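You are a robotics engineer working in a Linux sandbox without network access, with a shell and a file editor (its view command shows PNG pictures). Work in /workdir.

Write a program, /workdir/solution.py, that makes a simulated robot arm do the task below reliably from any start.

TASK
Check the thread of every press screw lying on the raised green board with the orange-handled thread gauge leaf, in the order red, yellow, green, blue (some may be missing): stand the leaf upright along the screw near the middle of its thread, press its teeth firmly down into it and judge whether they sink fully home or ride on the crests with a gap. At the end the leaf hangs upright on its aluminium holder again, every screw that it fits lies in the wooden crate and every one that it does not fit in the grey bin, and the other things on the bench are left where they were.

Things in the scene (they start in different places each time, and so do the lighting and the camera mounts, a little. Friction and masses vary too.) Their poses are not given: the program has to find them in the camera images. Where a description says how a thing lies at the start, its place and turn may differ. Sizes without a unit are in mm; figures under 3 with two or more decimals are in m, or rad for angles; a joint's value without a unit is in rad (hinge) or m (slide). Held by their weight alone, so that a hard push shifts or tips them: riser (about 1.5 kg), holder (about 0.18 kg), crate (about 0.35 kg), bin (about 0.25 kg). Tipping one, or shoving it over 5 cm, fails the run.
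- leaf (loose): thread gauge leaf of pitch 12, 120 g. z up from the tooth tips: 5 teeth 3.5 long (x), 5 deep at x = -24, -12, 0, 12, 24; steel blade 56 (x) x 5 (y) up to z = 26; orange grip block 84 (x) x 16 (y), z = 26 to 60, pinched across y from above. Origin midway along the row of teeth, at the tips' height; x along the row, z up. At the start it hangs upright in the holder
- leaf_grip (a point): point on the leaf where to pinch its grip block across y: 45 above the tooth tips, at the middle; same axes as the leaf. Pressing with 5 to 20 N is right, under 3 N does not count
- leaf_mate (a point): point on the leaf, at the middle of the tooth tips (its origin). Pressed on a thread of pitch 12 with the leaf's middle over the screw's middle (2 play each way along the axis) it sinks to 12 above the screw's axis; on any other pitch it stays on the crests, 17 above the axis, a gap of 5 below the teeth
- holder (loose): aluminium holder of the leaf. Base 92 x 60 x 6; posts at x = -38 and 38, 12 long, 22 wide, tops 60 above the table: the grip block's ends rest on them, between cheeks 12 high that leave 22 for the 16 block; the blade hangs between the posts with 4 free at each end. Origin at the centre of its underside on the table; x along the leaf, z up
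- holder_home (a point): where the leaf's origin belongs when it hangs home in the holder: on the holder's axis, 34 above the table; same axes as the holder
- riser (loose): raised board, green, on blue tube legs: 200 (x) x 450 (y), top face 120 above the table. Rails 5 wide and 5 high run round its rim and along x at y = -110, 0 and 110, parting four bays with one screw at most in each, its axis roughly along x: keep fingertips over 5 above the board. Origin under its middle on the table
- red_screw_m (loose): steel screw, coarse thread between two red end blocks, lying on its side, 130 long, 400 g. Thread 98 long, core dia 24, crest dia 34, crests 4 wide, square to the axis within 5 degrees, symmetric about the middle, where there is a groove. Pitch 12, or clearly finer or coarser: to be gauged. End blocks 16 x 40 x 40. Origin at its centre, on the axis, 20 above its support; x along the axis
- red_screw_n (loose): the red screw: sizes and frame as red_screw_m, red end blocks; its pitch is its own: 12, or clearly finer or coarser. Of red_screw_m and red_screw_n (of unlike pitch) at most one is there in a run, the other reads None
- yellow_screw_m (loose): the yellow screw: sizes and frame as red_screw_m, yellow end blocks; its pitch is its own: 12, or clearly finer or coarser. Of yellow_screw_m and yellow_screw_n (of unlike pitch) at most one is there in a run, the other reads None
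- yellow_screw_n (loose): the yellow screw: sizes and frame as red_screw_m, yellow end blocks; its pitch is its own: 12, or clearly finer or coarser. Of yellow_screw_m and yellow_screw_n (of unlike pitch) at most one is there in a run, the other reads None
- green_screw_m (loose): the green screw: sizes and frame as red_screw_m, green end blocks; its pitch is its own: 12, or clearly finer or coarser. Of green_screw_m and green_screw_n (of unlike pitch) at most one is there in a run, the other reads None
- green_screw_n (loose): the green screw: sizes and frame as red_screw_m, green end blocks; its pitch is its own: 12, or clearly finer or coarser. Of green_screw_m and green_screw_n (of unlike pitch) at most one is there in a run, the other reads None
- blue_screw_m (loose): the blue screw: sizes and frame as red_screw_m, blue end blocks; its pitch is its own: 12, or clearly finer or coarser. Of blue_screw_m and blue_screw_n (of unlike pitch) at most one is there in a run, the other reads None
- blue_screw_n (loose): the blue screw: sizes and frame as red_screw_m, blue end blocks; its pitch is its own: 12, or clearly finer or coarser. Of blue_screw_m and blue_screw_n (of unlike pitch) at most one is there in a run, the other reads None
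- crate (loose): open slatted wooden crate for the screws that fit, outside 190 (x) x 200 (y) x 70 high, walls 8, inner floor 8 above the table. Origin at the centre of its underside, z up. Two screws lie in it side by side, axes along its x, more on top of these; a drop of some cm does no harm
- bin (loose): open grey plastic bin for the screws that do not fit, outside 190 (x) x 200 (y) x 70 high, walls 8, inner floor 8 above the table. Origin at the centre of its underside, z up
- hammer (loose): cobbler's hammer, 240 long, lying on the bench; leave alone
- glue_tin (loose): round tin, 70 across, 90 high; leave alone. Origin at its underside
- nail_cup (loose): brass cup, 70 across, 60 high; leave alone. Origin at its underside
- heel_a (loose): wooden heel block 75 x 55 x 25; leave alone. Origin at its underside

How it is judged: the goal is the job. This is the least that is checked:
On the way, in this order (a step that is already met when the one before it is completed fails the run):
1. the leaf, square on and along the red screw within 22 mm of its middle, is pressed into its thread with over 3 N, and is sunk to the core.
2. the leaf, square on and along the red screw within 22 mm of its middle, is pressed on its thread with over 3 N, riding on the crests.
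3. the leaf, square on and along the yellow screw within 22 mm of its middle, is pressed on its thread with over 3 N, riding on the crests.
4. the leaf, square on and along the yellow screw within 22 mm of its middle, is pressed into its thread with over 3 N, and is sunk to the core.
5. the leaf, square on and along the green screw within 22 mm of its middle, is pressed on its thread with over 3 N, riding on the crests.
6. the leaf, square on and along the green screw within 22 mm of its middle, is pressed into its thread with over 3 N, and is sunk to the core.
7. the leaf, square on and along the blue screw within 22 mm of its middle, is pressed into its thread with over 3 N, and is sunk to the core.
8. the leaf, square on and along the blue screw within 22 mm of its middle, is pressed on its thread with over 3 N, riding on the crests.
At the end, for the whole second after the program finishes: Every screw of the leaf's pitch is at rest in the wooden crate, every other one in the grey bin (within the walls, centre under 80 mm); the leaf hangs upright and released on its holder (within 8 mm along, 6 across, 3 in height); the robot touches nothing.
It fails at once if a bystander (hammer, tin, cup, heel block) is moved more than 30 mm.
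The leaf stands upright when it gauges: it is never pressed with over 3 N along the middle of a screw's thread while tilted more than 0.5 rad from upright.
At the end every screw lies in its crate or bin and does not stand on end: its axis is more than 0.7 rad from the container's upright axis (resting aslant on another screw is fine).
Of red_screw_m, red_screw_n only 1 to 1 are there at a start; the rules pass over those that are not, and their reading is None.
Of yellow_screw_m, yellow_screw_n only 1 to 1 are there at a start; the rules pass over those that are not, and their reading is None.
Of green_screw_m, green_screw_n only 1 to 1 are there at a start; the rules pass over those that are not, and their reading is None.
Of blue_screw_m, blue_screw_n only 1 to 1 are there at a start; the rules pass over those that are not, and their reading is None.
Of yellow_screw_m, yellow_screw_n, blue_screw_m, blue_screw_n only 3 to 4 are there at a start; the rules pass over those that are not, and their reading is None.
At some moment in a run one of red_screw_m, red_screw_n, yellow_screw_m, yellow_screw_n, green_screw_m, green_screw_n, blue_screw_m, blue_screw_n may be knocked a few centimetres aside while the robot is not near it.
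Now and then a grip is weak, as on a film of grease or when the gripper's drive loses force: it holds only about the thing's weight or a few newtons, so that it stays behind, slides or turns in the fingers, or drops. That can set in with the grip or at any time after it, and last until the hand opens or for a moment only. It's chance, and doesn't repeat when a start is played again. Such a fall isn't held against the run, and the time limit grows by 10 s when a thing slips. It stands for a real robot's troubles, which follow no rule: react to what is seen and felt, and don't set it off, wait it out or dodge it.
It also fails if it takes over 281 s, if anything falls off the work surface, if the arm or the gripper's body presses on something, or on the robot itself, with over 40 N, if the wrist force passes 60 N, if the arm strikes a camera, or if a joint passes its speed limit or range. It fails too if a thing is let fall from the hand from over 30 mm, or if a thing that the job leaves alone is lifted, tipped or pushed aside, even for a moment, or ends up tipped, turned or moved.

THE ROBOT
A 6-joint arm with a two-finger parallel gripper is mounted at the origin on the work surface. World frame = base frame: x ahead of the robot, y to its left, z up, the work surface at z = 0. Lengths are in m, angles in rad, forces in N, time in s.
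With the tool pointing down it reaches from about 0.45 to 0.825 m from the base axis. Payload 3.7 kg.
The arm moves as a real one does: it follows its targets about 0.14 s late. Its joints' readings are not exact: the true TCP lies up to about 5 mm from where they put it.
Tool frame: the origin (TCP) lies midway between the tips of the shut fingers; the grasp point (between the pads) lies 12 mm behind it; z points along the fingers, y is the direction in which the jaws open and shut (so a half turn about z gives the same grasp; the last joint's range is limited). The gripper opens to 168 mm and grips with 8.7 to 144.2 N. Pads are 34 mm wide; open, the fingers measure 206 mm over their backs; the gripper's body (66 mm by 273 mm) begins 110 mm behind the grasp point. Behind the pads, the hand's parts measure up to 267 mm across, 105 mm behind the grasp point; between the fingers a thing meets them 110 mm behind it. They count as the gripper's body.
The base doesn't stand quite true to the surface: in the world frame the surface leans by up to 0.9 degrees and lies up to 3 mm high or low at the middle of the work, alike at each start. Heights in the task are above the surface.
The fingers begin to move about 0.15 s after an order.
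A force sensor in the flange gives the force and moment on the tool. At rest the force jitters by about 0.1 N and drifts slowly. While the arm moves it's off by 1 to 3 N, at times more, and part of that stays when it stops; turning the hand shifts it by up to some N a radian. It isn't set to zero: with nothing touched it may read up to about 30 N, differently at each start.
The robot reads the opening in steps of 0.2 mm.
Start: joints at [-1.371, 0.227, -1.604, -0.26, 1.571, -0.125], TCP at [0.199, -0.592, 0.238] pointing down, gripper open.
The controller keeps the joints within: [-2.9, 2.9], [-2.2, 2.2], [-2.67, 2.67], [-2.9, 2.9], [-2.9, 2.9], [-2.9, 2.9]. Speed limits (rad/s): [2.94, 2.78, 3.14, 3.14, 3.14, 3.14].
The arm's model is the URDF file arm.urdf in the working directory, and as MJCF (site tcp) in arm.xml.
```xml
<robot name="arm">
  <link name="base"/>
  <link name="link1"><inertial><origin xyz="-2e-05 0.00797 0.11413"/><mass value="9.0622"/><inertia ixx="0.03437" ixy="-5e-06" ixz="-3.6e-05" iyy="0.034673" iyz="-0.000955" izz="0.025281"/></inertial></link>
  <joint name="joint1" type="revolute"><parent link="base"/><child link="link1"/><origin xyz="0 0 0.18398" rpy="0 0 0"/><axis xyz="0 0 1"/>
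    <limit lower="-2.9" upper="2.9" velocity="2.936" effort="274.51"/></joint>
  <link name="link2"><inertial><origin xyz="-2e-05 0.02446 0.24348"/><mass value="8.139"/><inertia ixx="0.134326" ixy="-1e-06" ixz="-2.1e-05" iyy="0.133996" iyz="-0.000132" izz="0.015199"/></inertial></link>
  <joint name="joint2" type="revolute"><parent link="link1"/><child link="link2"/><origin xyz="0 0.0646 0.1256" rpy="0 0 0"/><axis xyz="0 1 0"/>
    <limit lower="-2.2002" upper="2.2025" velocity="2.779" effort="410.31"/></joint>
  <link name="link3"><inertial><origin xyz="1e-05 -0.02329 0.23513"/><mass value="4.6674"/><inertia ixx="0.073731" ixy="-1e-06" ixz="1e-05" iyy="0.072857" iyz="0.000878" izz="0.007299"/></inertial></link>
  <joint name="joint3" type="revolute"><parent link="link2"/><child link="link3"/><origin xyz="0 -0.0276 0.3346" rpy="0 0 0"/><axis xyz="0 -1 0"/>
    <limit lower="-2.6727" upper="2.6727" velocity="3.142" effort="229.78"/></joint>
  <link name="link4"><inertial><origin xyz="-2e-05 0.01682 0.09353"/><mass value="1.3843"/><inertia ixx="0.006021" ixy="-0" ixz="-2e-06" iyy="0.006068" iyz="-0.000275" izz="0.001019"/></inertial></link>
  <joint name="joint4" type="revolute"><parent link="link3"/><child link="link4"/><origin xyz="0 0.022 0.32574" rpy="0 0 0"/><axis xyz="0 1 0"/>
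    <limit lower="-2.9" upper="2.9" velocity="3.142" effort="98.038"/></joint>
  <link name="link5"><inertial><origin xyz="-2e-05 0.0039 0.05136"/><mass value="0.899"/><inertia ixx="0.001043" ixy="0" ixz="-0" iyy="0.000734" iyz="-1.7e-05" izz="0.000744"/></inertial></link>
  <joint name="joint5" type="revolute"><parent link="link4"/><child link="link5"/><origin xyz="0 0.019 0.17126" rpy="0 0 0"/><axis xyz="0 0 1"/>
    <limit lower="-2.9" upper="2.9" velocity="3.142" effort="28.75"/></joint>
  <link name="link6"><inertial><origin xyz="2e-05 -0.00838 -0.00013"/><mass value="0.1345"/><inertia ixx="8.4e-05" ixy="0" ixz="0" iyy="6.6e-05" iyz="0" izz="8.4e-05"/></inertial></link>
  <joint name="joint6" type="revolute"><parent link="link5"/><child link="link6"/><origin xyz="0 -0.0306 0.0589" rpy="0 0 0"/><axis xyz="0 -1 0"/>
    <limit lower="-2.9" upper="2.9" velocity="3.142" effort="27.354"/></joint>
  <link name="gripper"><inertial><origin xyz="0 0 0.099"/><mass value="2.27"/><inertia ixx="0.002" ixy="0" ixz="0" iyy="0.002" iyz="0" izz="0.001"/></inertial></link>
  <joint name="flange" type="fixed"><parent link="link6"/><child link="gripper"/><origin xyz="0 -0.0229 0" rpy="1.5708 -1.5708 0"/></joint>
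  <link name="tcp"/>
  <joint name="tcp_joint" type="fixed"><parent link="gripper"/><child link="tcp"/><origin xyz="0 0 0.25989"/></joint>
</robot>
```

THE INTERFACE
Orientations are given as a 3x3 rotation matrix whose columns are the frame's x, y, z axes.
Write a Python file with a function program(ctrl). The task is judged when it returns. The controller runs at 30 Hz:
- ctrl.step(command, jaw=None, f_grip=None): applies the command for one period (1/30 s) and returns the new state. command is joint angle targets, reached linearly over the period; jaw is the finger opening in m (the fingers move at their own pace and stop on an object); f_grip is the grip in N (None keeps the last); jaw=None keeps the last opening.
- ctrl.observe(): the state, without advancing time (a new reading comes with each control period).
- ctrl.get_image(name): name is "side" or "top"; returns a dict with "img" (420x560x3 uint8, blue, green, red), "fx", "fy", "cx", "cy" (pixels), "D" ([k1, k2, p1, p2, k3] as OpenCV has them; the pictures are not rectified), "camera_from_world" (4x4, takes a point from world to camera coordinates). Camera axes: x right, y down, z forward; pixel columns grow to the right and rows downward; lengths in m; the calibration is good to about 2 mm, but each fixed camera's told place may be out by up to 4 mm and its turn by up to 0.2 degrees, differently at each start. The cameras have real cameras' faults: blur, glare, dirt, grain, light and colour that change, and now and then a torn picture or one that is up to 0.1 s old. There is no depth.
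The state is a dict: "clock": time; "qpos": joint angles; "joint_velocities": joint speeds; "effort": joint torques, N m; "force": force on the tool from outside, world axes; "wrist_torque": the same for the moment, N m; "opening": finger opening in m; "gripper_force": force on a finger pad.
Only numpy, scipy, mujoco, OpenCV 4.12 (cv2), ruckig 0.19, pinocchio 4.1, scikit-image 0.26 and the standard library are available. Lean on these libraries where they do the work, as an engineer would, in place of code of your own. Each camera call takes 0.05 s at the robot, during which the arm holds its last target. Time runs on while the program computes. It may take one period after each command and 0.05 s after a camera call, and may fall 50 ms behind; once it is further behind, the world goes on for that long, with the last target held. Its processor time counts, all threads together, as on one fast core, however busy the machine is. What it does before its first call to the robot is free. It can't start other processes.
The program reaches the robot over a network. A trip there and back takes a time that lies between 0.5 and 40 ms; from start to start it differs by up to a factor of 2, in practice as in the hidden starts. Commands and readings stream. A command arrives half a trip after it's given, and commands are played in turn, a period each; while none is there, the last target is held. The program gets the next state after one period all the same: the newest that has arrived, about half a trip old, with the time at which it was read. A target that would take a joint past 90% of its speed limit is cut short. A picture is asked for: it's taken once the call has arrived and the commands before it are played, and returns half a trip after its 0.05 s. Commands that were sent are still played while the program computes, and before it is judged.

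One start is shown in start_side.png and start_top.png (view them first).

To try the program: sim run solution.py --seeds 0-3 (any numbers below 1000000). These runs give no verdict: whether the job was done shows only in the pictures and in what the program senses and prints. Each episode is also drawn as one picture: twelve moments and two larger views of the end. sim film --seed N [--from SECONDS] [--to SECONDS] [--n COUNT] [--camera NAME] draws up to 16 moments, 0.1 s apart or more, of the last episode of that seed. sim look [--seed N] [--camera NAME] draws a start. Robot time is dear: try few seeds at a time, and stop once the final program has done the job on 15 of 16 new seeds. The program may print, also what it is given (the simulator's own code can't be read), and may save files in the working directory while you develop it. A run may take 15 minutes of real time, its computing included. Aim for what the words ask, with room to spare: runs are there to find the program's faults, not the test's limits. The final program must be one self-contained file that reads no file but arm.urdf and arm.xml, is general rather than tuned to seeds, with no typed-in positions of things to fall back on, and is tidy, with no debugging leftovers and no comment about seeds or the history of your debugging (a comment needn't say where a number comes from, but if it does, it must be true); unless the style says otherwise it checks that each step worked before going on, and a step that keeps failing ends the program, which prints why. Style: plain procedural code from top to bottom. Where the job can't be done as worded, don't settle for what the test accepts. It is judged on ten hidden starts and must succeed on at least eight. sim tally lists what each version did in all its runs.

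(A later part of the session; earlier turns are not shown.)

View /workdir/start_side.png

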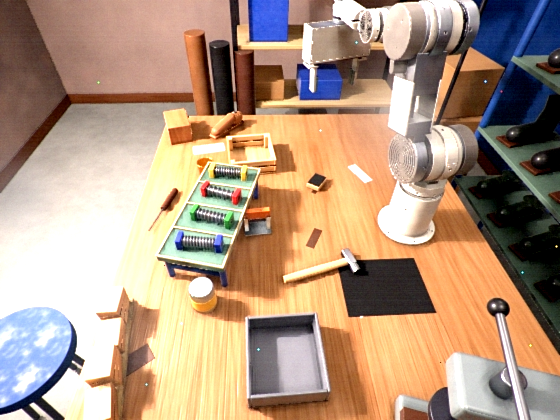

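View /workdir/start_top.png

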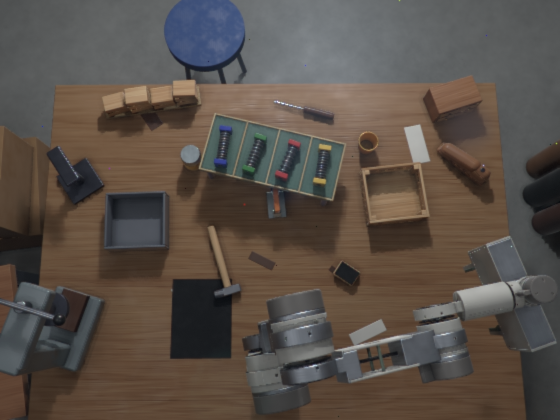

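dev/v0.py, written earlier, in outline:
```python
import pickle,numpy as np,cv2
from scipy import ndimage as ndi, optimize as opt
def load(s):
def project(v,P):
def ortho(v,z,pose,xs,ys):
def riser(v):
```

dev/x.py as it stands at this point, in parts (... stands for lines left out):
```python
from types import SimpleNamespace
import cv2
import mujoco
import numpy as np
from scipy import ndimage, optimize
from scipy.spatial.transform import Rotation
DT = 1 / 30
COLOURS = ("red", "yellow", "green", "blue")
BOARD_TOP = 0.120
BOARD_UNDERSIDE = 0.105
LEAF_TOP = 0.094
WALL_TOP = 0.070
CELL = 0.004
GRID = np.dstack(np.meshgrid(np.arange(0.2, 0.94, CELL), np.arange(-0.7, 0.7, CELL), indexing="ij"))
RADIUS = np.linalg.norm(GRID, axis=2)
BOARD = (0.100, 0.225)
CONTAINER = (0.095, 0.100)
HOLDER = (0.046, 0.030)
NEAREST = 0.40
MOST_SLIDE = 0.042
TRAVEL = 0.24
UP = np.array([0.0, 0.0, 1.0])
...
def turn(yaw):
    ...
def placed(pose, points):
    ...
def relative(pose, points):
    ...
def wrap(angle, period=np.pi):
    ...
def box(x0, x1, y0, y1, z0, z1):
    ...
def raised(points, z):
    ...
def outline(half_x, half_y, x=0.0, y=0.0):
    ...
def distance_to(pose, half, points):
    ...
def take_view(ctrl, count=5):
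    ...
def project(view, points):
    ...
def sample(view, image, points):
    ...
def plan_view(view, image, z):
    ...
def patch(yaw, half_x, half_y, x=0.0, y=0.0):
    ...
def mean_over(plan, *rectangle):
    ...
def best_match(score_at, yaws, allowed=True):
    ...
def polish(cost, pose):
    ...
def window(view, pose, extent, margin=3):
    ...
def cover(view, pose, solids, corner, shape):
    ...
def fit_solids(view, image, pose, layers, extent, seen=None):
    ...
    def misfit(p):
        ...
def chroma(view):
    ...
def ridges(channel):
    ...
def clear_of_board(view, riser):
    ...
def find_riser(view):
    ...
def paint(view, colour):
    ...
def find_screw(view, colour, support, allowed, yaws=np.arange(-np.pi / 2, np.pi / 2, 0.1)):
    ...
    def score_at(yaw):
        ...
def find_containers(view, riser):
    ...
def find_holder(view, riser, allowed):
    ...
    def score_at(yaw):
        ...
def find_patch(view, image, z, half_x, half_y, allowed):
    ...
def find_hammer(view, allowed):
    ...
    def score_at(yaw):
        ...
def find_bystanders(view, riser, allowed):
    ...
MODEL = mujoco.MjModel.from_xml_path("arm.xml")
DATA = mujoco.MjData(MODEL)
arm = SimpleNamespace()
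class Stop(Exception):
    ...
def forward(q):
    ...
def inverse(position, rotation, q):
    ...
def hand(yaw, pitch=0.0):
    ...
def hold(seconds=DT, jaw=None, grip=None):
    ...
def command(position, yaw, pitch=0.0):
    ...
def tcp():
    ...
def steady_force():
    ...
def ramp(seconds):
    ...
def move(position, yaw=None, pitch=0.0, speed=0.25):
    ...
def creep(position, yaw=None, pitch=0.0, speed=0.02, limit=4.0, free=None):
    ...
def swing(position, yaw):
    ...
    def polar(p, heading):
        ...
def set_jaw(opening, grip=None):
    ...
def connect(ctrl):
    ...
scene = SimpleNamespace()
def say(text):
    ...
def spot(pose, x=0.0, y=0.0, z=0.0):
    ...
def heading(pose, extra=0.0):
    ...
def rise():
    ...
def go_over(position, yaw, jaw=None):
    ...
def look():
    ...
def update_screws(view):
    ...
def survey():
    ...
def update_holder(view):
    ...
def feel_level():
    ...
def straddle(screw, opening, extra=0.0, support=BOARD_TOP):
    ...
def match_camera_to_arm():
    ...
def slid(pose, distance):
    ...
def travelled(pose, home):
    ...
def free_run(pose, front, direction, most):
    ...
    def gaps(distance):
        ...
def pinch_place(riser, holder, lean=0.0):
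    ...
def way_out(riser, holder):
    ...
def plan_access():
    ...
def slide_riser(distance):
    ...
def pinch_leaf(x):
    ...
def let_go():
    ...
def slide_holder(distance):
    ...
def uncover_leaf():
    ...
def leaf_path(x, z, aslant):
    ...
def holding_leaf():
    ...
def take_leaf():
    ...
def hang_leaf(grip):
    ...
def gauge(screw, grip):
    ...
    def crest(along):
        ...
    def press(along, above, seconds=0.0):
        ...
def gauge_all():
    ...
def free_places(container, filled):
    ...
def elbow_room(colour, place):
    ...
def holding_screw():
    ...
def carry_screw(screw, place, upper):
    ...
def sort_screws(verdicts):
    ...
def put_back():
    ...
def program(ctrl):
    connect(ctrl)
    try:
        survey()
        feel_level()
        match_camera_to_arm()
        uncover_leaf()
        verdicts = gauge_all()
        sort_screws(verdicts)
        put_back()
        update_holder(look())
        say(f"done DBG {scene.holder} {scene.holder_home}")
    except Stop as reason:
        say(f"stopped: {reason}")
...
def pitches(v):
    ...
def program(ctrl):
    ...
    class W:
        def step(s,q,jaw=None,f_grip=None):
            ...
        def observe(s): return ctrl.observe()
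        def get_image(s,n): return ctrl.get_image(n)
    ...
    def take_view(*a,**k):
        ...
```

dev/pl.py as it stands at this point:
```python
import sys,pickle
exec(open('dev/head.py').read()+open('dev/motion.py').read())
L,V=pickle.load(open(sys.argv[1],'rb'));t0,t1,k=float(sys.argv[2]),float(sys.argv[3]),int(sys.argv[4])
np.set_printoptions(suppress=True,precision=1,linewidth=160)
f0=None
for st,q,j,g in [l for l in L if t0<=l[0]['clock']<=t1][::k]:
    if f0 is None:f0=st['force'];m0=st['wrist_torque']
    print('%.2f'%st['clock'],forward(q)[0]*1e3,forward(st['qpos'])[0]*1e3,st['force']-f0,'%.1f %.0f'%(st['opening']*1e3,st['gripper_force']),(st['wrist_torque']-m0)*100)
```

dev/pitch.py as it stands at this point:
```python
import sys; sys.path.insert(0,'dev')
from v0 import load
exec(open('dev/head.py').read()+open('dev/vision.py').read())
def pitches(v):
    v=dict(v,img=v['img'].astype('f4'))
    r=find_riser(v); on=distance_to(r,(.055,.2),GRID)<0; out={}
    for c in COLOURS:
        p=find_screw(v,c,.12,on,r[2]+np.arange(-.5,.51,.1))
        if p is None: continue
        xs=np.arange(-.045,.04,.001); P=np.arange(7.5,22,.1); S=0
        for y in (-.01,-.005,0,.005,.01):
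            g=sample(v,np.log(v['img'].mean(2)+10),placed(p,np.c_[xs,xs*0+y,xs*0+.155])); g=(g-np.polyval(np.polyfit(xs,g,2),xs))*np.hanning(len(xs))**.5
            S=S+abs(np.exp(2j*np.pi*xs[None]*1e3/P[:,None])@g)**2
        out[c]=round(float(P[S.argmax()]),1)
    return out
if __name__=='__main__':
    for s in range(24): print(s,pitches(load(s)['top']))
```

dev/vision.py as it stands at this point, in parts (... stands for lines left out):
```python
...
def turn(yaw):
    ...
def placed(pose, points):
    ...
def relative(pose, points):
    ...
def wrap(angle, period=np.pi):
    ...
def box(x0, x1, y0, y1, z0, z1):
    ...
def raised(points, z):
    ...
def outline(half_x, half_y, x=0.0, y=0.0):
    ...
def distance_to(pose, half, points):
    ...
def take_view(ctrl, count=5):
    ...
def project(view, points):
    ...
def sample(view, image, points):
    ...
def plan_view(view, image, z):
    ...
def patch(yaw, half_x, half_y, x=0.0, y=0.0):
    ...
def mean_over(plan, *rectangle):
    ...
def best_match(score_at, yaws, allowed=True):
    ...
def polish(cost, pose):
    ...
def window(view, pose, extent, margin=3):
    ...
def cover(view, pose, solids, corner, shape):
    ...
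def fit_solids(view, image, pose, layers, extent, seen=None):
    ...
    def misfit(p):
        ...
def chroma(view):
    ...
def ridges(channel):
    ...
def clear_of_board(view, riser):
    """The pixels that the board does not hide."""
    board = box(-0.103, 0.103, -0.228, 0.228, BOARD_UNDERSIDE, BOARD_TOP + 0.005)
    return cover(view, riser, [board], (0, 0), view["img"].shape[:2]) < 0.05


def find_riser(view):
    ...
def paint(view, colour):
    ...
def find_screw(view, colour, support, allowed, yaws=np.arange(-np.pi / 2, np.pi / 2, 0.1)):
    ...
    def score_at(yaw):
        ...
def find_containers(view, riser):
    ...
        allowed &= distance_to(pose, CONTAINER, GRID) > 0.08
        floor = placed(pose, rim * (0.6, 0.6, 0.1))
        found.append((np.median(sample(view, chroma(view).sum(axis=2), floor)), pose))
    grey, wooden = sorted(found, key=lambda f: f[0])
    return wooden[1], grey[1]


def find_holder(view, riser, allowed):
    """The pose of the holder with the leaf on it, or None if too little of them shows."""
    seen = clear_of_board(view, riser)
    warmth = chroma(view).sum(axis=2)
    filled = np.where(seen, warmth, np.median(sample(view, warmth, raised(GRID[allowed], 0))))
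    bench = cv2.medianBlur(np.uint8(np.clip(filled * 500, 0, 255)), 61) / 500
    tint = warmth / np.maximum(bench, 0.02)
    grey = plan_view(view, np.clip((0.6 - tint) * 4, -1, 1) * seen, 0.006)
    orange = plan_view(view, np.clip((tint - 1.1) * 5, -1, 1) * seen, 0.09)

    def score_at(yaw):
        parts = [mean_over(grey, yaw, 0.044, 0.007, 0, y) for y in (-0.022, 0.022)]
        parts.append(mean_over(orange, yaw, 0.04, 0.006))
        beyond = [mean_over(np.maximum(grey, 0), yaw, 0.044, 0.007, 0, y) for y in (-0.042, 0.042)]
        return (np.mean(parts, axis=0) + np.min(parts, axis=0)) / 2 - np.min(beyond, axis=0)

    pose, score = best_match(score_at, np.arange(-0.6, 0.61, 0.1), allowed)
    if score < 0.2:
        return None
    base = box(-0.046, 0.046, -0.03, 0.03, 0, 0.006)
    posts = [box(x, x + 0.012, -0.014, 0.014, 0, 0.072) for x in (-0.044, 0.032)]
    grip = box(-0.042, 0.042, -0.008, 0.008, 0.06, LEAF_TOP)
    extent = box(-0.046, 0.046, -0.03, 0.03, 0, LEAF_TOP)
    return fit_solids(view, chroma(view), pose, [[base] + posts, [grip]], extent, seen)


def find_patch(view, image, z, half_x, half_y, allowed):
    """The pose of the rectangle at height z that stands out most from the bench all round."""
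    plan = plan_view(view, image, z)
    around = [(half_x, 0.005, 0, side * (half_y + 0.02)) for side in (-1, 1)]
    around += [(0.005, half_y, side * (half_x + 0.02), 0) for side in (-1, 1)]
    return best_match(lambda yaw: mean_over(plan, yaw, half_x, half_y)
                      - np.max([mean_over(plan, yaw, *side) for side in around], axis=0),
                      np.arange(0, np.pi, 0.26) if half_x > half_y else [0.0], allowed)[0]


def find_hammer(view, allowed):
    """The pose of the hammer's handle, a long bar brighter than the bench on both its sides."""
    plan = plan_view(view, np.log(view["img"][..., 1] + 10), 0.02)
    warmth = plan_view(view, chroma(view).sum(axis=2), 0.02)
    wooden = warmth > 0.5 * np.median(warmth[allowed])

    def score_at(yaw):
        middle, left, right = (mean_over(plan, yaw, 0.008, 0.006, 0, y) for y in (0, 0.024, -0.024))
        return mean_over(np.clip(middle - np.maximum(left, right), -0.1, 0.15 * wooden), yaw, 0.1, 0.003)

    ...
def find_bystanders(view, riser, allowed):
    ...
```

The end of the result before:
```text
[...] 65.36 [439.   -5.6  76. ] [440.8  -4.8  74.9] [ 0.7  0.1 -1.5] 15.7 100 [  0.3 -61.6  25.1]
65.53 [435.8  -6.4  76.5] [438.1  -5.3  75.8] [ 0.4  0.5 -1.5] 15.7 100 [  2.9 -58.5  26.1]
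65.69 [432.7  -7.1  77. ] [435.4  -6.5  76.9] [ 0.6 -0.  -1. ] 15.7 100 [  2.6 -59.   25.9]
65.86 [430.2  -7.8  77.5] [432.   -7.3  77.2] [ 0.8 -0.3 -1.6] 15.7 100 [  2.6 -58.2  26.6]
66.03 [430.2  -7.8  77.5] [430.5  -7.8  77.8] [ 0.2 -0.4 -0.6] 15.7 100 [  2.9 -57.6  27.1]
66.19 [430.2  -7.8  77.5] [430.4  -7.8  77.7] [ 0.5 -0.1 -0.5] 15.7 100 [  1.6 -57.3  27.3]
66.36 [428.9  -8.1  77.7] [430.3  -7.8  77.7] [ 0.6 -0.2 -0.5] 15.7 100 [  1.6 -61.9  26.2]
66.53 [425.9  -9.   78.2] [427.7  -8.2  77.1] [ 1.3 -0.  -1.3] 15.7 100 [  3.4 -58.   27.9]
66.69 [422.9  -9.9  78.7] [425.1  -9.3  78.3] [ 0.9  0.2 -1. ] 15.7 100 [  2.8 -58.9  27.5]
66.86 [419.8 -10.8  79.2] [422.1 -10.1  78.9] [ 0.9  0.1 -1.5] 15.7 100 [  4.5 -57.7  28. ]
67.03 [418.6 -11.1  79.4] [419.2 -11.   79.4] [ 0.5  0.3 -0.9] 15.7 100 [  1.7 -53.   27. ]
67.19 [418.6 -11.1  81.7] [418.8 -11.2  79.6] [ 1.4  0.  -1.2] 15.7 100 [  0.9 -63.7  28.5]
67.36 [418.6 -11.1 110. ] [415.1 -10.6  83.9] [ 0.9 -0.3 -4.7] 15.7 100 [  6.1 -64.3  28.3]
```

```bash
cd /workdir; cat > dev/diff.py <<'E'
import sys,pickle,cv2,numpy as np
rows=[]
for f in sys.argv[1:]:
    L,V=pickle.load(open(f,'rb'))
    a,b=[v['img'][90:310,85:475].astype('f4') for v in (V[0],V[-1])]
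    a*=110/a.mean((0,1));b*=110/b.mean((0,1))
    rows.append(cv2.resize(np.hstack([np.clip(b,0,255),np.clip(128+2*(b-a),0,255)]).astype('u1'),None,fx=2,fy=2,interpolation=cv2.INTER_CUBIC))
cv2.imwrite('pics/z.png',np.vstack(rows))
E
python dev/diff.py data/run_249030.pkl data/run_177530.pkl data/run_67518.pkl
```

View /workdir/pics/z.png

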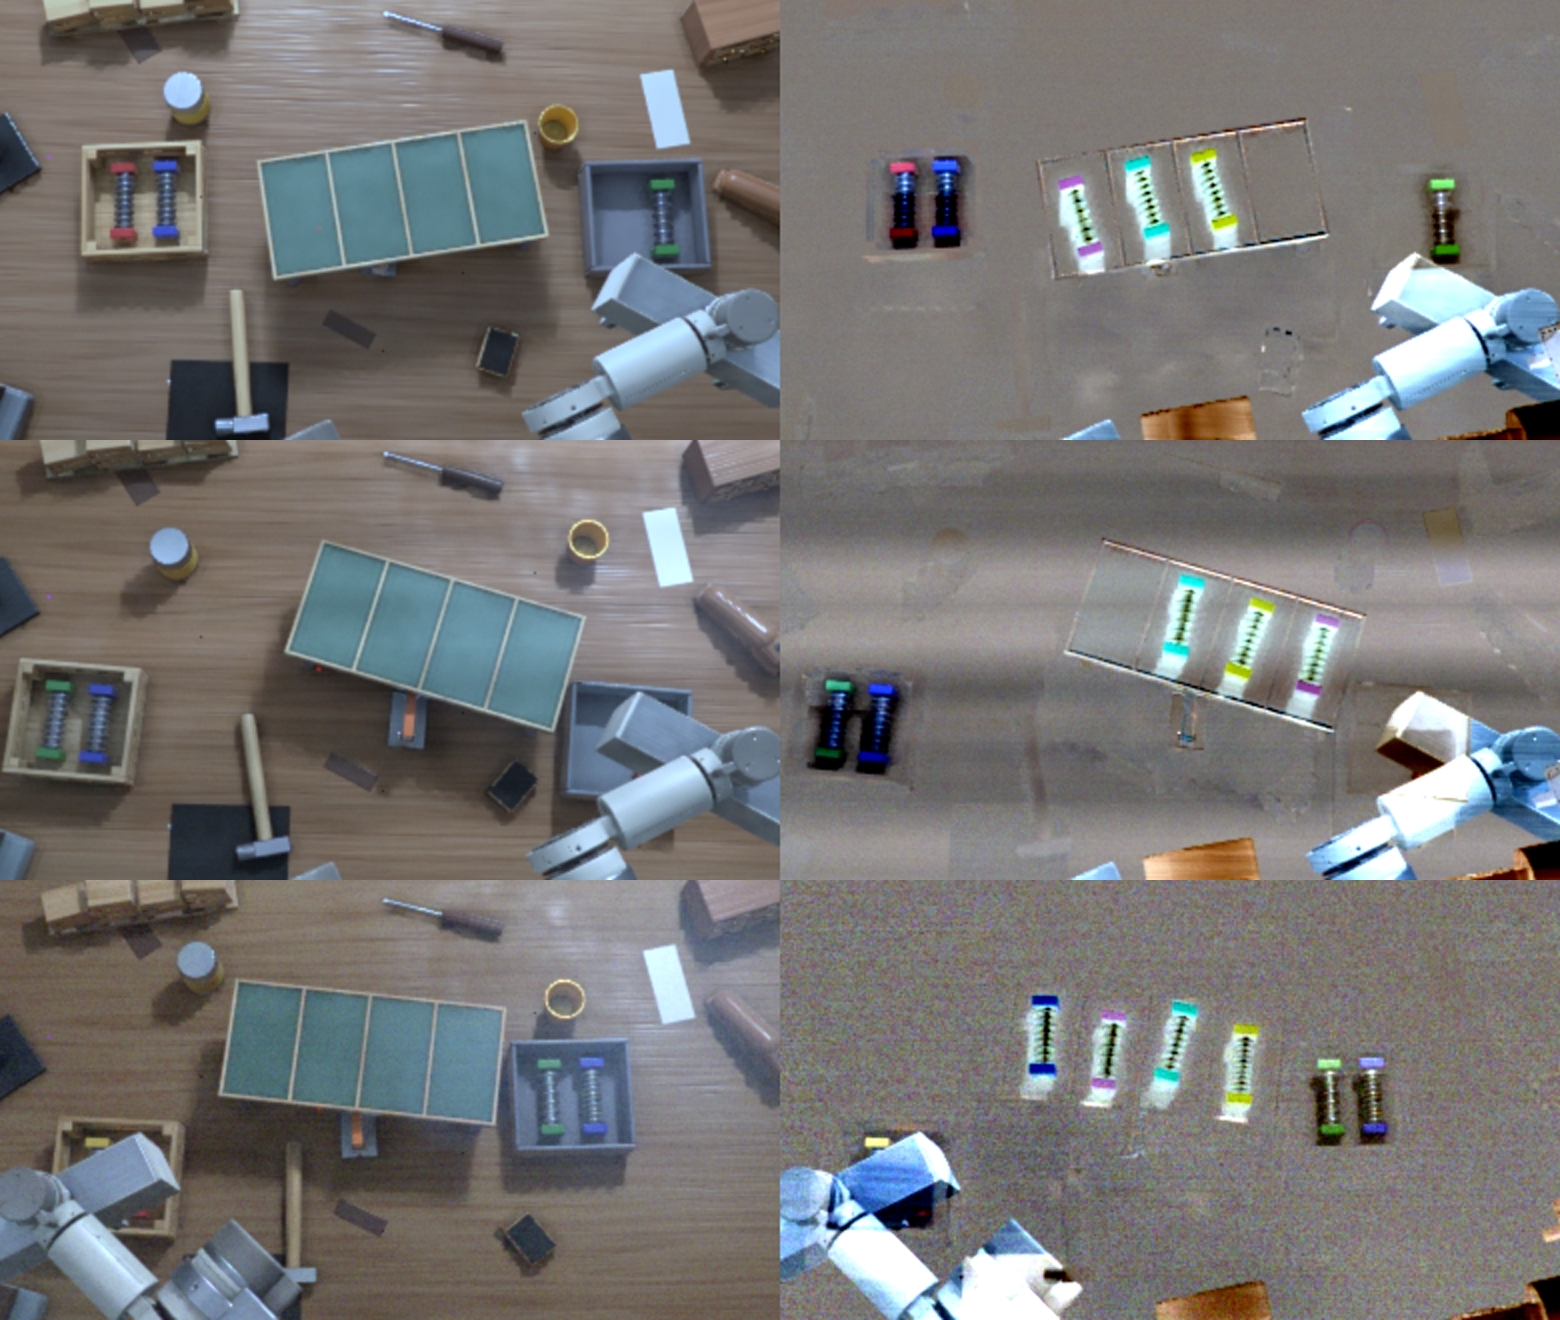

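```bash
cd /workdir; python dev/pl.py data/run_177530.pkl 152.5 156.5 4;  sed 's/^        verdicts = gauge_all()/        return/' dev/x.py > dev/y.py; sim run dev/y.py --seeds 10 | tail -12; sim tally | tail -2
```

```text
152.50 [408.2 -41.2  80.3] [408.2 -41.2  83.4] [0. 0. 0.] 28.0 0 [0. 0. 0.]
152.63 [408.2 -41.2  77. ] [408.2 -41.2  80. ] [-0.1  0.5 -0.5] 28.0 0 [-1.  -1.7  1.7]
152.77 [408.2 -41.2  73.7] [408.2 -41.2  76.7] [-0.3 -0.  -0. ] 28.0 0 [-0.9 -1.   2. ]
152.90 [408.2 -41.2  70.3] [408.2 -41.2  73.4] [-0.2 -0.3 -0.1] 28.0 0 [-0.7  0.2  0.8]
153.03 [408.2 -41.2  67. ] [408.2 -41.2  70.1] [-0.4 -0.1 -0.2] 28.0 0 [-0.9 -0.9  1.6]
153.17 [408.2 -41.2  66.2] [408.  -41.1  66.8] [ 0.1 -0.4 -0.4] 28.0 0 [-1.3 -1.7  0.6]
153.30 [408.2 -41.2  66.2] [407.7 -41.1  65.7] [-0.2 -0.1 -0.6] 28.0 0 [-1.2 -1.4  0.5]
153.43 [408.2 -41.2  66.2] [408.  -41.2  65.9] [ 0.4 -0.5 -0.6] 24.6 0 [-1.6 -2.3  0. ]
153.57 [408.2 -41.2  66.2] [408.1 -41.2  66.1] [-0.   0.  -2.4] 15.7 100 [-2.2  0.7  0.7]
153.70 [408.2 -41.2  66.2] [408.1 -41.2  66.2] [ 0.   0.7 -1.9] 15.7 100 [-0.8 -0.6  0.6]
153.83 [408.2 -41.2  66.2] [408.1 -41.2  66.2] [ 0.4  0.1 -1.9] 15.7 100 [-2.7 -1.1  0.8]
153.97 [408.2 -41.2  66.2] [408.1 -41.2  66.2] [ 0.4 -0.  -2.2] 15.7 100 [-1.6 -0.8  0.8]
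154.10 [410.8 -41.4  66.3] [408.2 -41.3  66.2] [-0.1 -0.4 -1.9] 15.7 100 [-0.2  6.8 -0.2]
154.23 [413.4 -41.6  66.4] [410.6 -41.8  66.4] [-0.  -0.5 -1.3] 15.7 100 [-1.6 -0.   0.9]
154.37 [416.1 -41.8  66.5] [413.3 -41.9  66.2] [-1.2  0.1 -2.1] 15.7 100 [-0.2 13.2  2.2]
154.50 [418.7 -41.9  66.6] [416.  -41.9  66.3] [-0.5 -0.2 -2.3] 15.7 100 [-0.8 11.6  1.6]
154.63 [421.3 -42.1  66.7] [418.9 -42.   66.6] [-0.9 -0.2 -2.3] 15.7 100 [-2.1 11.9  0.6]
154.77 [424.  -42.3  66.8] [421.6 -42.2  66.9] [-1.3 -0.3 -2. ] 15.7 100 [-1.9 11.9  2.9]
154.90 [426.6 -42.5  67. ] [424.4 -42.4  67.1] [-0.7 -0.4 -1.7] 15.7 100 [ 0.1 11.4  2.2]
155.03 [429.2 -42.7  67.1] [426.9 -42.6  67.1] [-0.6  0.4 -2.7] 15.7 100 [-1.9 12.3  2. ]
155.17 [429.9 -42.7  67.1] [429.3 -42.7  67.1] [-0.8 -0.1 -1.4] 15.7 100 [-0.3  6.1  3. ]
155.30 [429.9 -42.7  67.1] [429.7 -42.7  66.9] [-0.8 -0.8 -1.6] 15.7 100 [-2.1 11.6  1.8]
155.43 [429.9 -42.7  67.1] [429.7 -42.7  66.9] [-1.  -0.2 -1.8] 15.7 100 [-0.9 11.1  1.7]
155.57 [429.3 -42.7  67.1] [429.7 -42.7  66.9] [-0.6 -0.4 -1.8] 15.7 100 [ 0.1 12.   2.2]
155.70 [427.  -42.5  67.1] [429.7 -42.7  67.3] [ 0.1 -0.7 -1.8] 15.7 100 [-3.6 -7.6  1.9]
155.83 [426.4 -42.5  67.1] [427.5 -42.2  67.4] [-0.6 -0.2 -1.7] 15.7 100 [-0.6  5.   0.9]
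155.97 [426.4 -42.5  67.1] [426.9 -42.3  67.6] [ 0.3 -0.7 -1.9] 15.7 100 [-1.7 -0.4  0.8]
156.10 [426.4 -42.5  67.1] [426.8 -42.5  67.5] [ 0.8 -0.4 -0.6] 19.0 0 [-3.9  1.   0.1]
156.23 [426.4 -42.5  67.1] [426.7 -42.6  67.5] [ 0.7 -0.  -1. ] 27.3 0 [-1.9  0.1 -0.8]
156.37 [426.4 -42.5  67.1] [426.6 -42.5  67.4] [ 0.4 -0.2 -0.8] 28.0 0 [-2.4 -1.1 -0.2]
156.50 [426.4 -42.5  71.1] [426.3 -42.5  67.2] [ 0.5 -0.3 -0.2] 28.0 0 [-3.2 -7.1 -0.3]
      27.1 s  DBG blue shifted [ 0.268 -4.448] -0.006520829999661137 [ -1.258 -55.943]
      27.1 s  camera and arm differ by [-1.6  4.1] mm
      27.1 s  DBG plan (0.042, 0.0) holder None
      39.1 s  board slid to 42 mm from its place
      39.1 s  DBG red shifted [41.919 -5.228] -0.006498796952777219 [ 2.519 56.689]
      39.1 s  DBG green shifted [42.032 -6.252] 0.006270693386666193 [ 25.986 149.807]
      39.1 s  DBG blue shifted [41.682 -5.61 ] -0.0052428419446702845 [ -1.092 -55.783]
      39.1 s  DBG plan (0.0, 0.042) holder [ 0.481 -0.    -0.023]
      53.6 s  DBG plan (0.0, 0.0) holder [ 0.439  0.001 -0.03 ]
    log data/run_249030.pkl {'red': 12.0, 'green': 16.1, 'blue': 12.0}
seed 10 drawn, picture: /workdir/pics/film_36_10.png
1 run
version 9, dev/y.py: 1 runs, on seeds 10; peak wrist force 14 N, highest fall 0 mm, largest shift of a thing to be left alone 43 mm
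The program as it stands hasn't run.
```

```bash
cd /workdir; (cat dev/y.py; echo "# holder only") > dev/y2.py; sim run dev/y2.py --seeds 13 | tail -6; sim tally | tail -2
python - <<'E'
import pickle
exec(open('dev/head.py').read()+open('dev/vision.py').read())
for f in ('177530','67518'):
  L,V=pickle.load(open(f'data/run_{f}.pkl','rb'))
  for v in V: v['img']=v['img'].astype('f4'); print(round(v['t'],1),(find_riser(v)*1e3).round(1))
E
```

```text
      30.5 s  camera and arm differ by [-6.8  1.9] mm
      30.5 s  DBG plan (0.0, 0.041) holder [0.495 0.054 0.035]
      44.5 s  DBG plan (0.0, 0.0) holder [0.454 0.052 0.043]
    log data/run_67518.pkl {'red': 12.2, 'yellow': 12.0, 'green': 15.9, 'blue': 9.0}
seed 13 drawn, picture: /workdir/pics/film_37_13.png
1 run
version 10, dev/y2.py: 1 runs, on seeds 13; peak wrist force 14 N, highest fall 0 mm, largest shift of a thing to be left alone 0 mm
The program as it stands hasn't run.
0.3 [ 553.7  -82.2 -268. ]
27.2 [ 553.7  -82.2 -267.9]
40.0 [ 553.7  -82.2 -267.9]
52.8 [ 553.5  -82.2 -268.2]
67.3 [ 553.4  -82.2 -268.1]
79.6 [ 553.4  -82.2 -268.2]
92.4 [ 553.4  -82.2 -268.2]
105.2 [ 553.5  -82.2 -268.4]
119.8 [ 553.5  -82.2 -268. ]
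133.4 [ 553.5  -82.2 -268.2]
147.1 [ 551.1  -81.6 -272.2]
159.6 [ 551.2  -81.6 -272.2]
0.3 [ 604.1   41.2 -119.5]
30.7 [ 604.    41.3 -119.9]
44.8 [ 603.9   41.3 -119.9]
```

```bash
cd /workdir; python dev/pl.py data/run_177530.pkl 135.2 140 2
```

```text
135.21 [ 516.1 -107.6  228.6] [ 516.6 -107.9  239.8] [0. 0. 0.] 47.9 0 [0. 0. 0.]
135.28 [ 516.1 -107.6  215.3] [ 517.7 -108.8  236.9] [ 0.9 -0.7  2. ] 47.9 0 [-1.  -1.4  0.4]
135.34 [ 516.1 -107.6  199.5] [ 518.  -109.1  228.5] [ 0.4 -0.6  1.5] 47.9 0 [ 1.9  0.5 -0.6]
135.41 [ 516.1 -107.6  184.5] [ 517.9 -109.1  215.4] [ 1.1 -0.5  0.8] 47.9 0 [ 2.   0.5 -0.7]
135.47 [ 516.1 -107.6  173.4] [ 517.3 -108.9  199.8] [ 0.7 -0.9 -1.9] 47.9 0 [ 1.4 -0.3 -1. ]
135.54 [ 516.1 -107.6  167.9] [ 516.1 -108.5  184.7] [ 1.3 -0.2 -3. ] 47.9 0 [ 1.9  0.7 -0.5]
135.61 [ 516.1 -107.6  166.9] [ 514.9 -108.1  173. ] [ 1.1 -0.3 -4. ] 47.9 0 [ 2.2  0.3 -0.6]
135.68 [ 516.1 -107.6  166.9] [ 514.3 -107.9  166.7] [ 1.   0.1 -3.9] 47.9 0 [ 3.3  2.2 -0.7]
135.74 [ 516.1 -107.6  166.9] [ 514.9 -108.2  165.7] [ 0.4  0.1 -3. ] 47.9 0 [ 1.5  1.2 -0. ]
135.81 [ 516.1 -107.6  166.9] [ 516.  -108.6  166.9] [ 0.5 -0.1 -0.9] 47.9 0 [-0.3 -3.3  0.6]
135.88 [ 516.1 -107.6  166.9] [ 516.5 -108.8  167.9] [ 0.4 -0.4 -0.8] 47.9 0 [-0.3 -0.5 -0.2]
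135.94 [ 516.1 -107.6  166.9] [ 516.7 -108.7  168.3] [ 0.3  0.3 -1.2] 47.9 0 [ 0.2 -0.3 -0.3]
136.01 [ 516.1 -107.6  166.9] [ 516.6 -108.4  168.1] [ 0.7  0.6 -1.7] 47.9 0 [ 0.9  0.7 -0.7]
136.07 [ 516.1 -107.6  166.9] [ 516.4 -108.1  167.9] [ 0.6 -0.1 -1.6] 47.9 0 [ 1.4  0.9 -1.2]
136.14 [ 516.1 -107.6  166.9] [ 516.4 -107.9  167.8] [ 0.5 -0.1 -1.2] 47.9 0 [ 1.1  0.7 -1.1]
136.21 [ 516.1 -107.6  166.9] [ 516.3 -107.8  167.8] [ 0.8 -0.1 -1.7] 47.9 0 [ 0.7  0.2 -1.3]
136.28 [ 516.1 -107.6  166.9] [ 516.3 -107.8  167.7] [ 0.6 -0.5 -1.5] 47.9 0 [ 0.7  0.5 -1.2]
136.34 [ 516.1 -107.6  166.9] [ 516.3 -107.7  167.6] [ 0.8  0.1 -1.5] 47.9 0 [ 1.   0.8 -0.8]
136.41 [ 516.1 -107.6  165.3] [ 516.3 -107.7  167.4] [ 0.9 -0.1 -1.4] 47.9 0 [ 0.7  2.2 -1.2]
136.47 [ 516.1 -107.6  163.6] [ 516.4 -107.7  166.9] [ 1.1 -0.4 -0.5] 47.9 0 [ 0.7 -0.6 -1. ]
136.54 [ 516.1 -107.6  162. ] [ 516.4 -107.7  165.6] [ 1.2 -0.4  0.3] 47.9 0 [ 2.7 -0.8 -1.5]
136.61 [ 516.1 -107.6  160.3] [ 516.2 -107.6  163.6] [ 0.4  0.1 -0.7] 47.9 0 [ 1.6  0.1 -0.7]
136.68 [ 516.1 -107.6  158.7] [ 516.  -107.6  161.6] [ 0.6 -0.3 -1.1] 47.9 0 [ 2.  -0.  -1.2]
136.74 [ 516.1 -107.6  157. ] [ 516.  -107.6  159.8] [ 0.5 -0.4 -0.9] 47.9 0 [ 1.6 -0.4  0.1]
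136.81 [ 516.1 -107.6  155.4] [ 516.  -107.6  158.2] [ 0.4 -0.3 -1.3] 47.9 0 [ 1.9 -0.6 -0.8]
136.88 [ 516.1 -107.6  153.7] [ 516.  -107.6  156.6] [ 0.8  0.3 -0.8] 47.9 0 [ 1.5 -0.9 -1.8]
136.94 [ 516.1 -107.6  152.1] [ 516.1 -107.6  155.1] [ 1.   0.1 -0.6] 47.9 0 [ 2.1  0.1 -1. ]
137.01 [ 516.1 -107.6  150.4] [ 516.1 -107.6  153.5] [ 0.6 -0.2 -0.6] 47.9 0 [ 2.2  0.6 -1.2]
137.07 [ 516.1 -107.6  148.8] [ 516.1 -107.6  151.8] [ 0.7 -0.2 -0.1] 47.9 0 [ 2.8 -0.7 -0.1]
137.14 [ 516.1 -107.6  147.1] [ 516.1 -107.6  150.2] [ 0.8 -0.1 -1.1] 47.9 0 [ 1.7  1.2 -0.7]
137.21 [ 516.1 -107.6  145.5] [ 516.1 -107.6  148.5] [ 1.1 -0.1 -0.7] 47.9 0 [ 2.2 -0.3 -0.8]
137.28 [ 516.1 -107.6  143.8] [ 516.1 -107.6  146.9] [ 1.2  0.  -1.7] 47.9 0 [ 1.1  0.1 -1.4]
137.34 [ 516.1 -107.6  142.2] [ 516.1 -107.6  145.2] [ 0.8  0.3 -1.3] 47.9 0 [ 1.   0.1 -0.9]
137.41 [ 516.1 -107.6  140.5] [ 516.1 -107.6  143.6] [ 0.5  0.1 -0.8] 47.9 0 [ 1.3 -0.4 -1.4]
137.47 [ 516.1 -107.6  138.9] [ 516.1 -107.6  141.9] [ 1.3 -0.1 -0.6] 47.9 0 [ 2.6  0.4 -1.3]
137.54 [ 516.1 -107.6  137.2] [ 516.1 -107.6  140.3] [ 0.8  0.3 -1.6] 47.9 0 [ 0.6  0.3 -1.5]
137.61 [ 516.1 -107.6  135.6] [ 516.1 -107.6  138.6] [ 1.1 -0.2 -1.2] 47.9 0 [ 2.4 -0.  -0.4]
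137.68 [ 516.1 -107.6  133.9] [ 516.1 -107.6  137. ] [ 0.6  0.1 -1. ] 47.9 0 [ 2.2 -0.1  0.3]
137.74 [ 516.1 -107.6  132.3] [ 516.1 -107.6  135.3] [ 0.3 -0.2 -1.6] 47.9 0 [ 0.9 -0.2 -0.3]
137.81 [ 516.1 -107.6  130.6] [ 516.1 -107.6  133.7] [ 0.7 -0.3 -0.4] 47.9 0 [ 1.9 -0.3 -1.5]
137.88 [ 516.1 -107.6  128.9] [ 516.1 -107.6  132. ] [ 1.  -0.3  0.3] 47.9 0 [ 3.   0.5 -1. ]
137.94 [ 516.1 -107.6  128.9] [ 516.1 -107.6  130.4] [ 1.  -0.8 -0.2] 47.9 0 [ 2.1 -1.4 -1.1]
138.01 [ 516.1 -107.6  128.9] [ 515.8 -107.5  129. ] [ 1.6 -0.6 -1.1] 47.9 0 [ 2.7  0.6 -1. ]
138.07 [ 516.1 -107.6  128.9] [ 515.8 -107.5  128.5] [ 1.  -0.2 -0.9] 47.9 0 [ 3.2  1.  -1.2]
138.14 [ 516.1 -107.6  128.9] [ 516.  -107.5  128.7] [ 1.1 -0.3 -0.6] 47.9 0 [ 2.6 -1.  -0.5]
138.21 [ 516.1 -107.6  128.9] [ 516.  -107.6  128.7] [ 1.1 -0.4 -0.8] 47.5 0 [ 1.8 -0.  -0.5]
138.28 [ 516.1 -107.6  128.9] [ 516.  -107.6  128.7] [ 0.9 -0.5 -0.5] 40.5 0 [ 2.3  0.2 -0.6]
138.34 [ 516.1 -107.6  128.9] [ 516.  -107.6  128.7] [ 0.7  0.1 -0.4] 32.5 70 [-1.2 -3.9  5.7]
138.41 [ 516.1 -107.6  128.9] [ 516.  -107.6  128.7] [ 0.7 -1.  -0.7] 32.3 70 [-3.6 -0.3  4.5]
138.47 [ 516.1 -107.6  128.9] [ 516.  -107.6  128.7] [ 1.  -0.5 -0.5] 32.3 70 [-3.8 -0.9  4.7]
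138.54 [ 516.1 -107.6  129.9] [ 516.  -107.6  128.7] [ 0.6 -0.6 -0.9] 32.3 70 [-4.1 -0.3  5.7]
138.61 [ 516.1 -107.6  135.4] [ 515.8 -107.6  128.8] [ 3.9 -1.4 -5.2] 32.3 70 [-28.5 -88.9   5.2]
138.68 [ 516.1 -107.6  147.1] [ 514.6 -107.1  129.6] [ 4.  -1.4 -9. ] 32.3 70 [ -29.2 -109.9    5.8]
138.74 [ 516.1 -107.6  164.2] [ 513.3 -106.6  134.6] [-0.2 -0.7 -9.6] 32.3 70 [-0.5  0.4 -0.5]
138.81 [ 516.1 -107.6  184.5] [ 512.7 -106.4  145.6] [  0.5  -0.7 -10.9] 32.3 70 [ 1.   3.4 -0.3]
138.88 [ 516.1 -107.6  204.7] [ 513.4 -106.6  162.9] [ 0.7 -1.3 -8. ] 32.3 70 [-0.8 -0.8 -0.7]
138.94 [ 516.1 -107.6  221.9] [ 514.7 -107.2  184.2] [ 0.4 -1.1 -5.3] 32.3 70 [-1.6 -3.5 -0. ]
139.01 [ 516.1 -107.6  233.6] [ 516.1 -107.7  205.5] [ 1.7 -0.7 -3.5] 32.3 70 [-0.8 -2.3 -1.9]
139.07 [ 516.1 -107.6  239. ] [ 517.1 -108.   223.2] [ 1.  -0.5 -2.9] 32.3 70 [-0.7 -0.1 -0.4]
139.14 [ 516.1 -107.6  240. ] [ 517.5 -108.2  234.9] [ 1.5 -0.4 -2.1] 32.3 70 [-0.5  1.1 -1.8]
139.21 [ 516.1 -107.6  240. ] [ 517.3 -108.1  240. ] [ 0.6 -0.8 -2.9] 32.3 70 [-0.5 -0.8 -0.4]
139.28 [ 516.4 -106.8  240. ] [ 516.4 -107.8  240.2] [ 0.8 -0.6 -4.8] 32.3 70 [-0.9  2.6 -1.3]
139.34 [ 517.4 -104.3  240. ] [ 515.6 -107.2  239. ] [ 0.4 -1.  -6.3] 32.3 70 [-5.2  8.4 -0.5]
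139.41 [519.4 -99.  240. ] [ 515.7 -106.   238.4] [-0.  -1.  -5.9] 32.3 70 [-14.7   8.9  -0.6]
139.47 [522.5 -90.3 240. ] [ 517.1 -103.2  238.5] [ 0.2 -2.2 -5.5] 32.3 70 [-22.4   7.7  -0.9]
139.54 [526.8 -77.6 240. ] [519.5 -97.5 239. ] [-0.3 -2.4 -5.2] 32.3 70 [-31.5   9.5  -1.5]
139.61 [531.9 -60.8 240. ] [523.  -88.3 239.5] [-0.1 -3.2 -5.8] 32.3 70 [-34.1   7.4  -2. ]
139.68 [537.5 -39.5 240. ] [527.3 -75.  239.6] [ 0.  -2.7 -5.5] 32.3 70 [-34.9   6.2  -1.2]
139.74 [543.  -13.9 240. ] [532.4 -57.7 239.6] [ 0.2 -4.2 -4.6] 32.3 70 [-37.1   4.9   0.1]
139.81 [547.8  15.9 240. ] [537.8 -36.  239.5] [ 0.5 -2.4 -5.3] 32.3 70 [-37.4  -0.9  -0.4]
139.88 [551.2  49.5 240. ] [543.2 -10.1 239.4] [ 1.5 -2.7 -5.3] 32.3 70 [-36.2  -5.2  -1.7]
139.94 [552.6  86.3 240. ] [547.8  20.  239.4] [ 0.7 -3.9 -5. ] 32.3 70 [-31.5 -12.8  -0.5]
```

```bash
cd /workdir; python - <<'E'
s=open('dev/vision.py').read()
a=s.index('def find_holder');b=s.index('def find_patch')
s=s[:a]+'''def find_holder(view, riser, allowed):
    """The pose of the holder with the leaf on it, or None if too little of them shows."""
    seen = clear_of_board(view, riser)
    warmth = chroma(view).sum(axis=2)
    filled = np.where(seen, warmth, np.median(sample(view, warmth, raised(GRID[allowed], 0))))
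    bench = cv2.medianBlur(np.uint8(np.clip(filled * 500, 0, 255)), 61) / 500
    tint = warmth / np.maximum(bench, 0.02)
    grey = plan_view(view, np.clip((0.6 - tint) * 4, -1, 1) * seen, 0.006)
    orange = plan_view(view, np.clip((tint - 1.1) * 5, -1, 1) * seen, 0.09)
    shown = plan_view(view, seen, 0.006)
    fading = plan_view(view, np.clip(1 - tint, -0.2, 1) * seen, 0.006)

    def whole(yaw):
        parts = [mean_over(grey, yaw, 0.044, 0.007, 0, y) for y in (-0.022, 0.022)]
        parts.append(mean_over(orange, yaw, 0.04, 0.006))
        beyond = [mean_over(np.maximum(grey, 0), yaw, 0.044, 0.007, 0, y) for y in (-0.042, 0.042)]
        return (np.mean(parts, axis=0) + np.min(parts, axis=0)) / 2 - np.min(beyond, axis=0)

    def near_end(yaw):
        def greyness(*rectangle):
            return mean_over(fading, yaw, *rectangle) / (mean_over(shown, yaw, *rectangle) + 0.05)

        around = [greyness(0.02, 0.007, -0.034, y) for y in (-0.042, 0.042)] + [greyness(0.005, 0.028, -0.054)]
        return greyness(0.014, 0.028, -0.031) - np.max(around, axis=0)

    pose, score = best_match(whole, np.arange(-0.6, 0.61, 0.1), allowed)
    print('whole',score,end=' ')
    if score < 0.2:
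        under = (np.abs(relative(riser, GRID) - (-0.06, 0)) < (0.025, 0.185)).all(axis=2)
        pose, score = best_match(near_end, np.arange(-0.15, 0.16, 0.05), allowed & under)
        print('near',score,pose,end=' ')
        if score < 0.15:
            return None
    base = box(-0.046, 0.046, -0.03, 0.03, 0, 0.006)
    posts = [box(x, x + 0.012, -0.014, 0.014, 0, 0.072) for x in (-0.044, 0.032)]
    grip = box(-0.042, 0.042, -0.008, 0.008, 0.06, LEAF_TOP)
    extent = box(-0.046, 0.046, -0.03, 0.03, 0, LEAF_TOP)
    return fit_solids(view, chroma(view), pose, [[base] + posts, [grip]], extent, seen)


'''+s[b:]
s=s.replace("box(-0.103, 0.103, -0.228, 0.228,","box(-0.101, 0.101, -0.226, 0.226,")
open('dev/vision.py','w').write(s)
E
cat > dev/tv2.py <<'E'
import sys; sys.path.insert(0,'dev')
from v0 import load
exec(open('dev/head.py').read()+open('dev/vision.py').read())
ims=[]
for s in (10,11,19,20,2,22,4,13):
    v=load(s)['top'];r=find_riser(v);cs=find_containers(v,r)
    free=(RADIUS>.3)&(RADIUS<.7)&np.all([distance_to(c,CONTAINER,GRID)>.015 for c in cs],0)
    h=find_holder(v,r,free&(relative(r,GRID)[...,0]<.05))
    print(s,h,None if h is None else relative(r,h[:2])+(.1,0))
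    if h is None: continue
    o=project(v,placed(h,(-.04,0,0))).astype(int)-20;k=10;im=v['img'][o[1]:o[1]+40,o[0]:o[0]+40]
    im=cv2.resize((255*np.clip(im/np.percentile(im,99.5),0,1)**.7).astype('u1'),None,fx=k,fy=k,interpolation=cv2.INTER_NEAREST)
    P=project(v,placed(h,[(-.046,-.03,.003),(-.046,.03,.003),(.046,.03,.003),(.046,-.03,.003)]))
    cv2.polylines(im,[(((P-o+.5)*k-.5)*16).astype('i4')],True,(255,0,0),1,cv2.LINE_AA,4);ims.append(im)
ims+=[ims[0]*0]*8
cv2.imwrite('pics/z.png',np.vstack([np.hstack(ims[:4]),np.hstack(ims[4:8])]))
E
python dev/tv2.py
```

View /workdir/pics/z.png

```text
whole 0.043930855 near 0.61638165 [ 4.76000000e-01  6.66133815e-16 -5.00000000e-02] 10 [ 0.47926206 -0.00219486 -0.06288276] [0.04128223 0.04170623]
whole 0.14068413 near 0.3448259 [ 0.516 -0.024 -0.1  ] 11 [ 0.52250207 -0.02003472  0.02950325] [ 0.03145105 -0.06706849]
whole 0.027428022 near 0.5135198 [ 0.52   0.128 -0.15 ] 19 [ 0.5223481  0.1273865 -0.155852 ] [0.04976187 0.0579243 ]
whole 0.027714968 near 0.7097903 [ 0.512 -0.112  0.1  ] 20 [ 0.51297239 -0.11647566  0.03558683] [ 0.055017   -0.05286706]
whole 0.057746023 near 0.30657265 [0.528 0.124 0.05 ] 2 [0.52770489 0.14831948 0.59969433] [0.05732325 0.20673549]
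whole 0.0065886 near 0.17720753 [0.508 0.12  0.1  ] 22 [0.51171678 0.12965982 0.32405842] [0.05910687 0.19489058]
whole 0.53862286 4 [ 0.46473784 -0.01198487 -0.09174794] [0.00067077 0.06605552]
whole 0.6944174 13 [0.49490899 0.05390824 0.0349009 ] [-0.00990792 -0.00042374]
```

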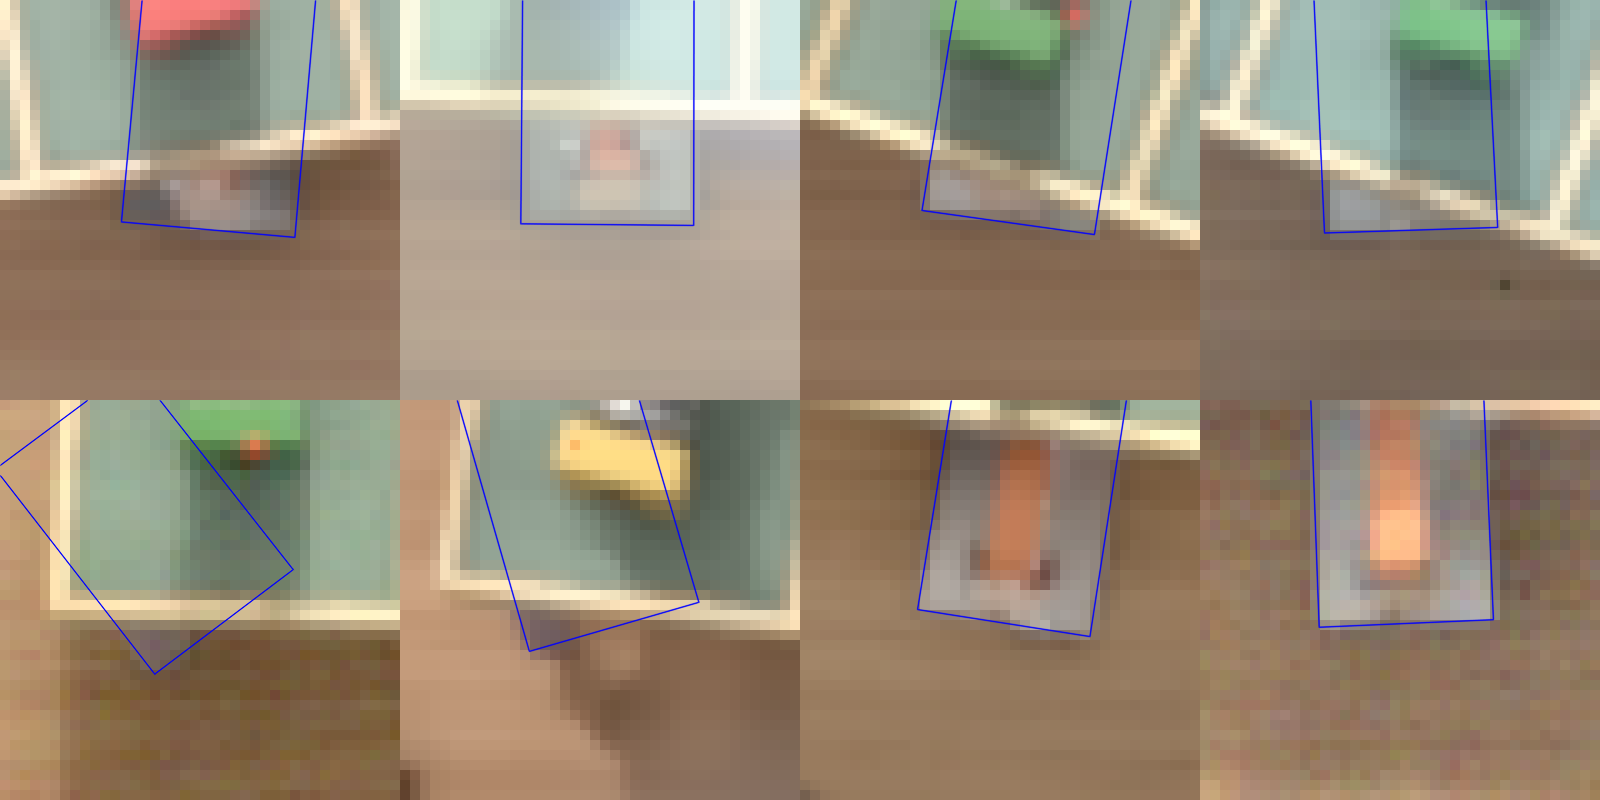

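```bash
cd /workdir; python - <<'E'
exec(open('dev/head.py').read()+open('dev/motion.py').read())
np.set_printoptions(suppress=True,precision=2,linewidth=170)
qa=inverse(np.array([.5,0,.30]),hand(0),np.array([-.15,0,-1.9,-.3,1.57,0]))
qb=inverse(np.array([.45,0,.30]),hand(np.pi,.52),np.array([-.15,.3,-1.1,1.9,-1.57,0]))
print(qa,qb)
def segd(P,a,b):
    t=np.clip((P-a)@(b-a)/((b-a)@(b-a)),0,1); return np.linalg.norm(P-a-t[:,None]*(b-a),axis=1).min()
def rep(q):
    p,r=forward(q);B=np.array([(x,y,z) for x in(-.033,.033) for y in np.linspace(-.137,.137,7) for z in(-.25,-.18,-.117)]+[(0,y,0) for y in(-.1,.1)])@r.T+p
    X=DATA.xpos.copy()
    print(q,'tcp',p,'minz %.2f'%B[:,2].min(),'upper %.2f fore %.2f base %.2f'%(segd(B,X[2],X[3]),segd(B,X[3],X[4]),segd(B,np.zeros(3),np.array([0,0,.31]))),'j4',X[4],'j6',X[6])
for s in np.linspace(0,1,9): rep(qa+s*(qb-qa))
print()
for P in ((.45,0,.2),(.4,0,.14),(.45,0,.018),(.39,0,.018),(.54,.15,.018),(.54,-.15,.018)):
  for y in (0,.3,-.3):
    try: rep(inverse(np.array(P),hand(np.pi+y,.52),qb))
    except Stop as e: print(e)
E
```

```text
Traceback (most recent call last):
  File "<stdin>", line 4, in <module>
  File "<string>", line 56, in inverse
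Stop: the point [0.45 0.   0.3 ] is out of the arm's reach
```

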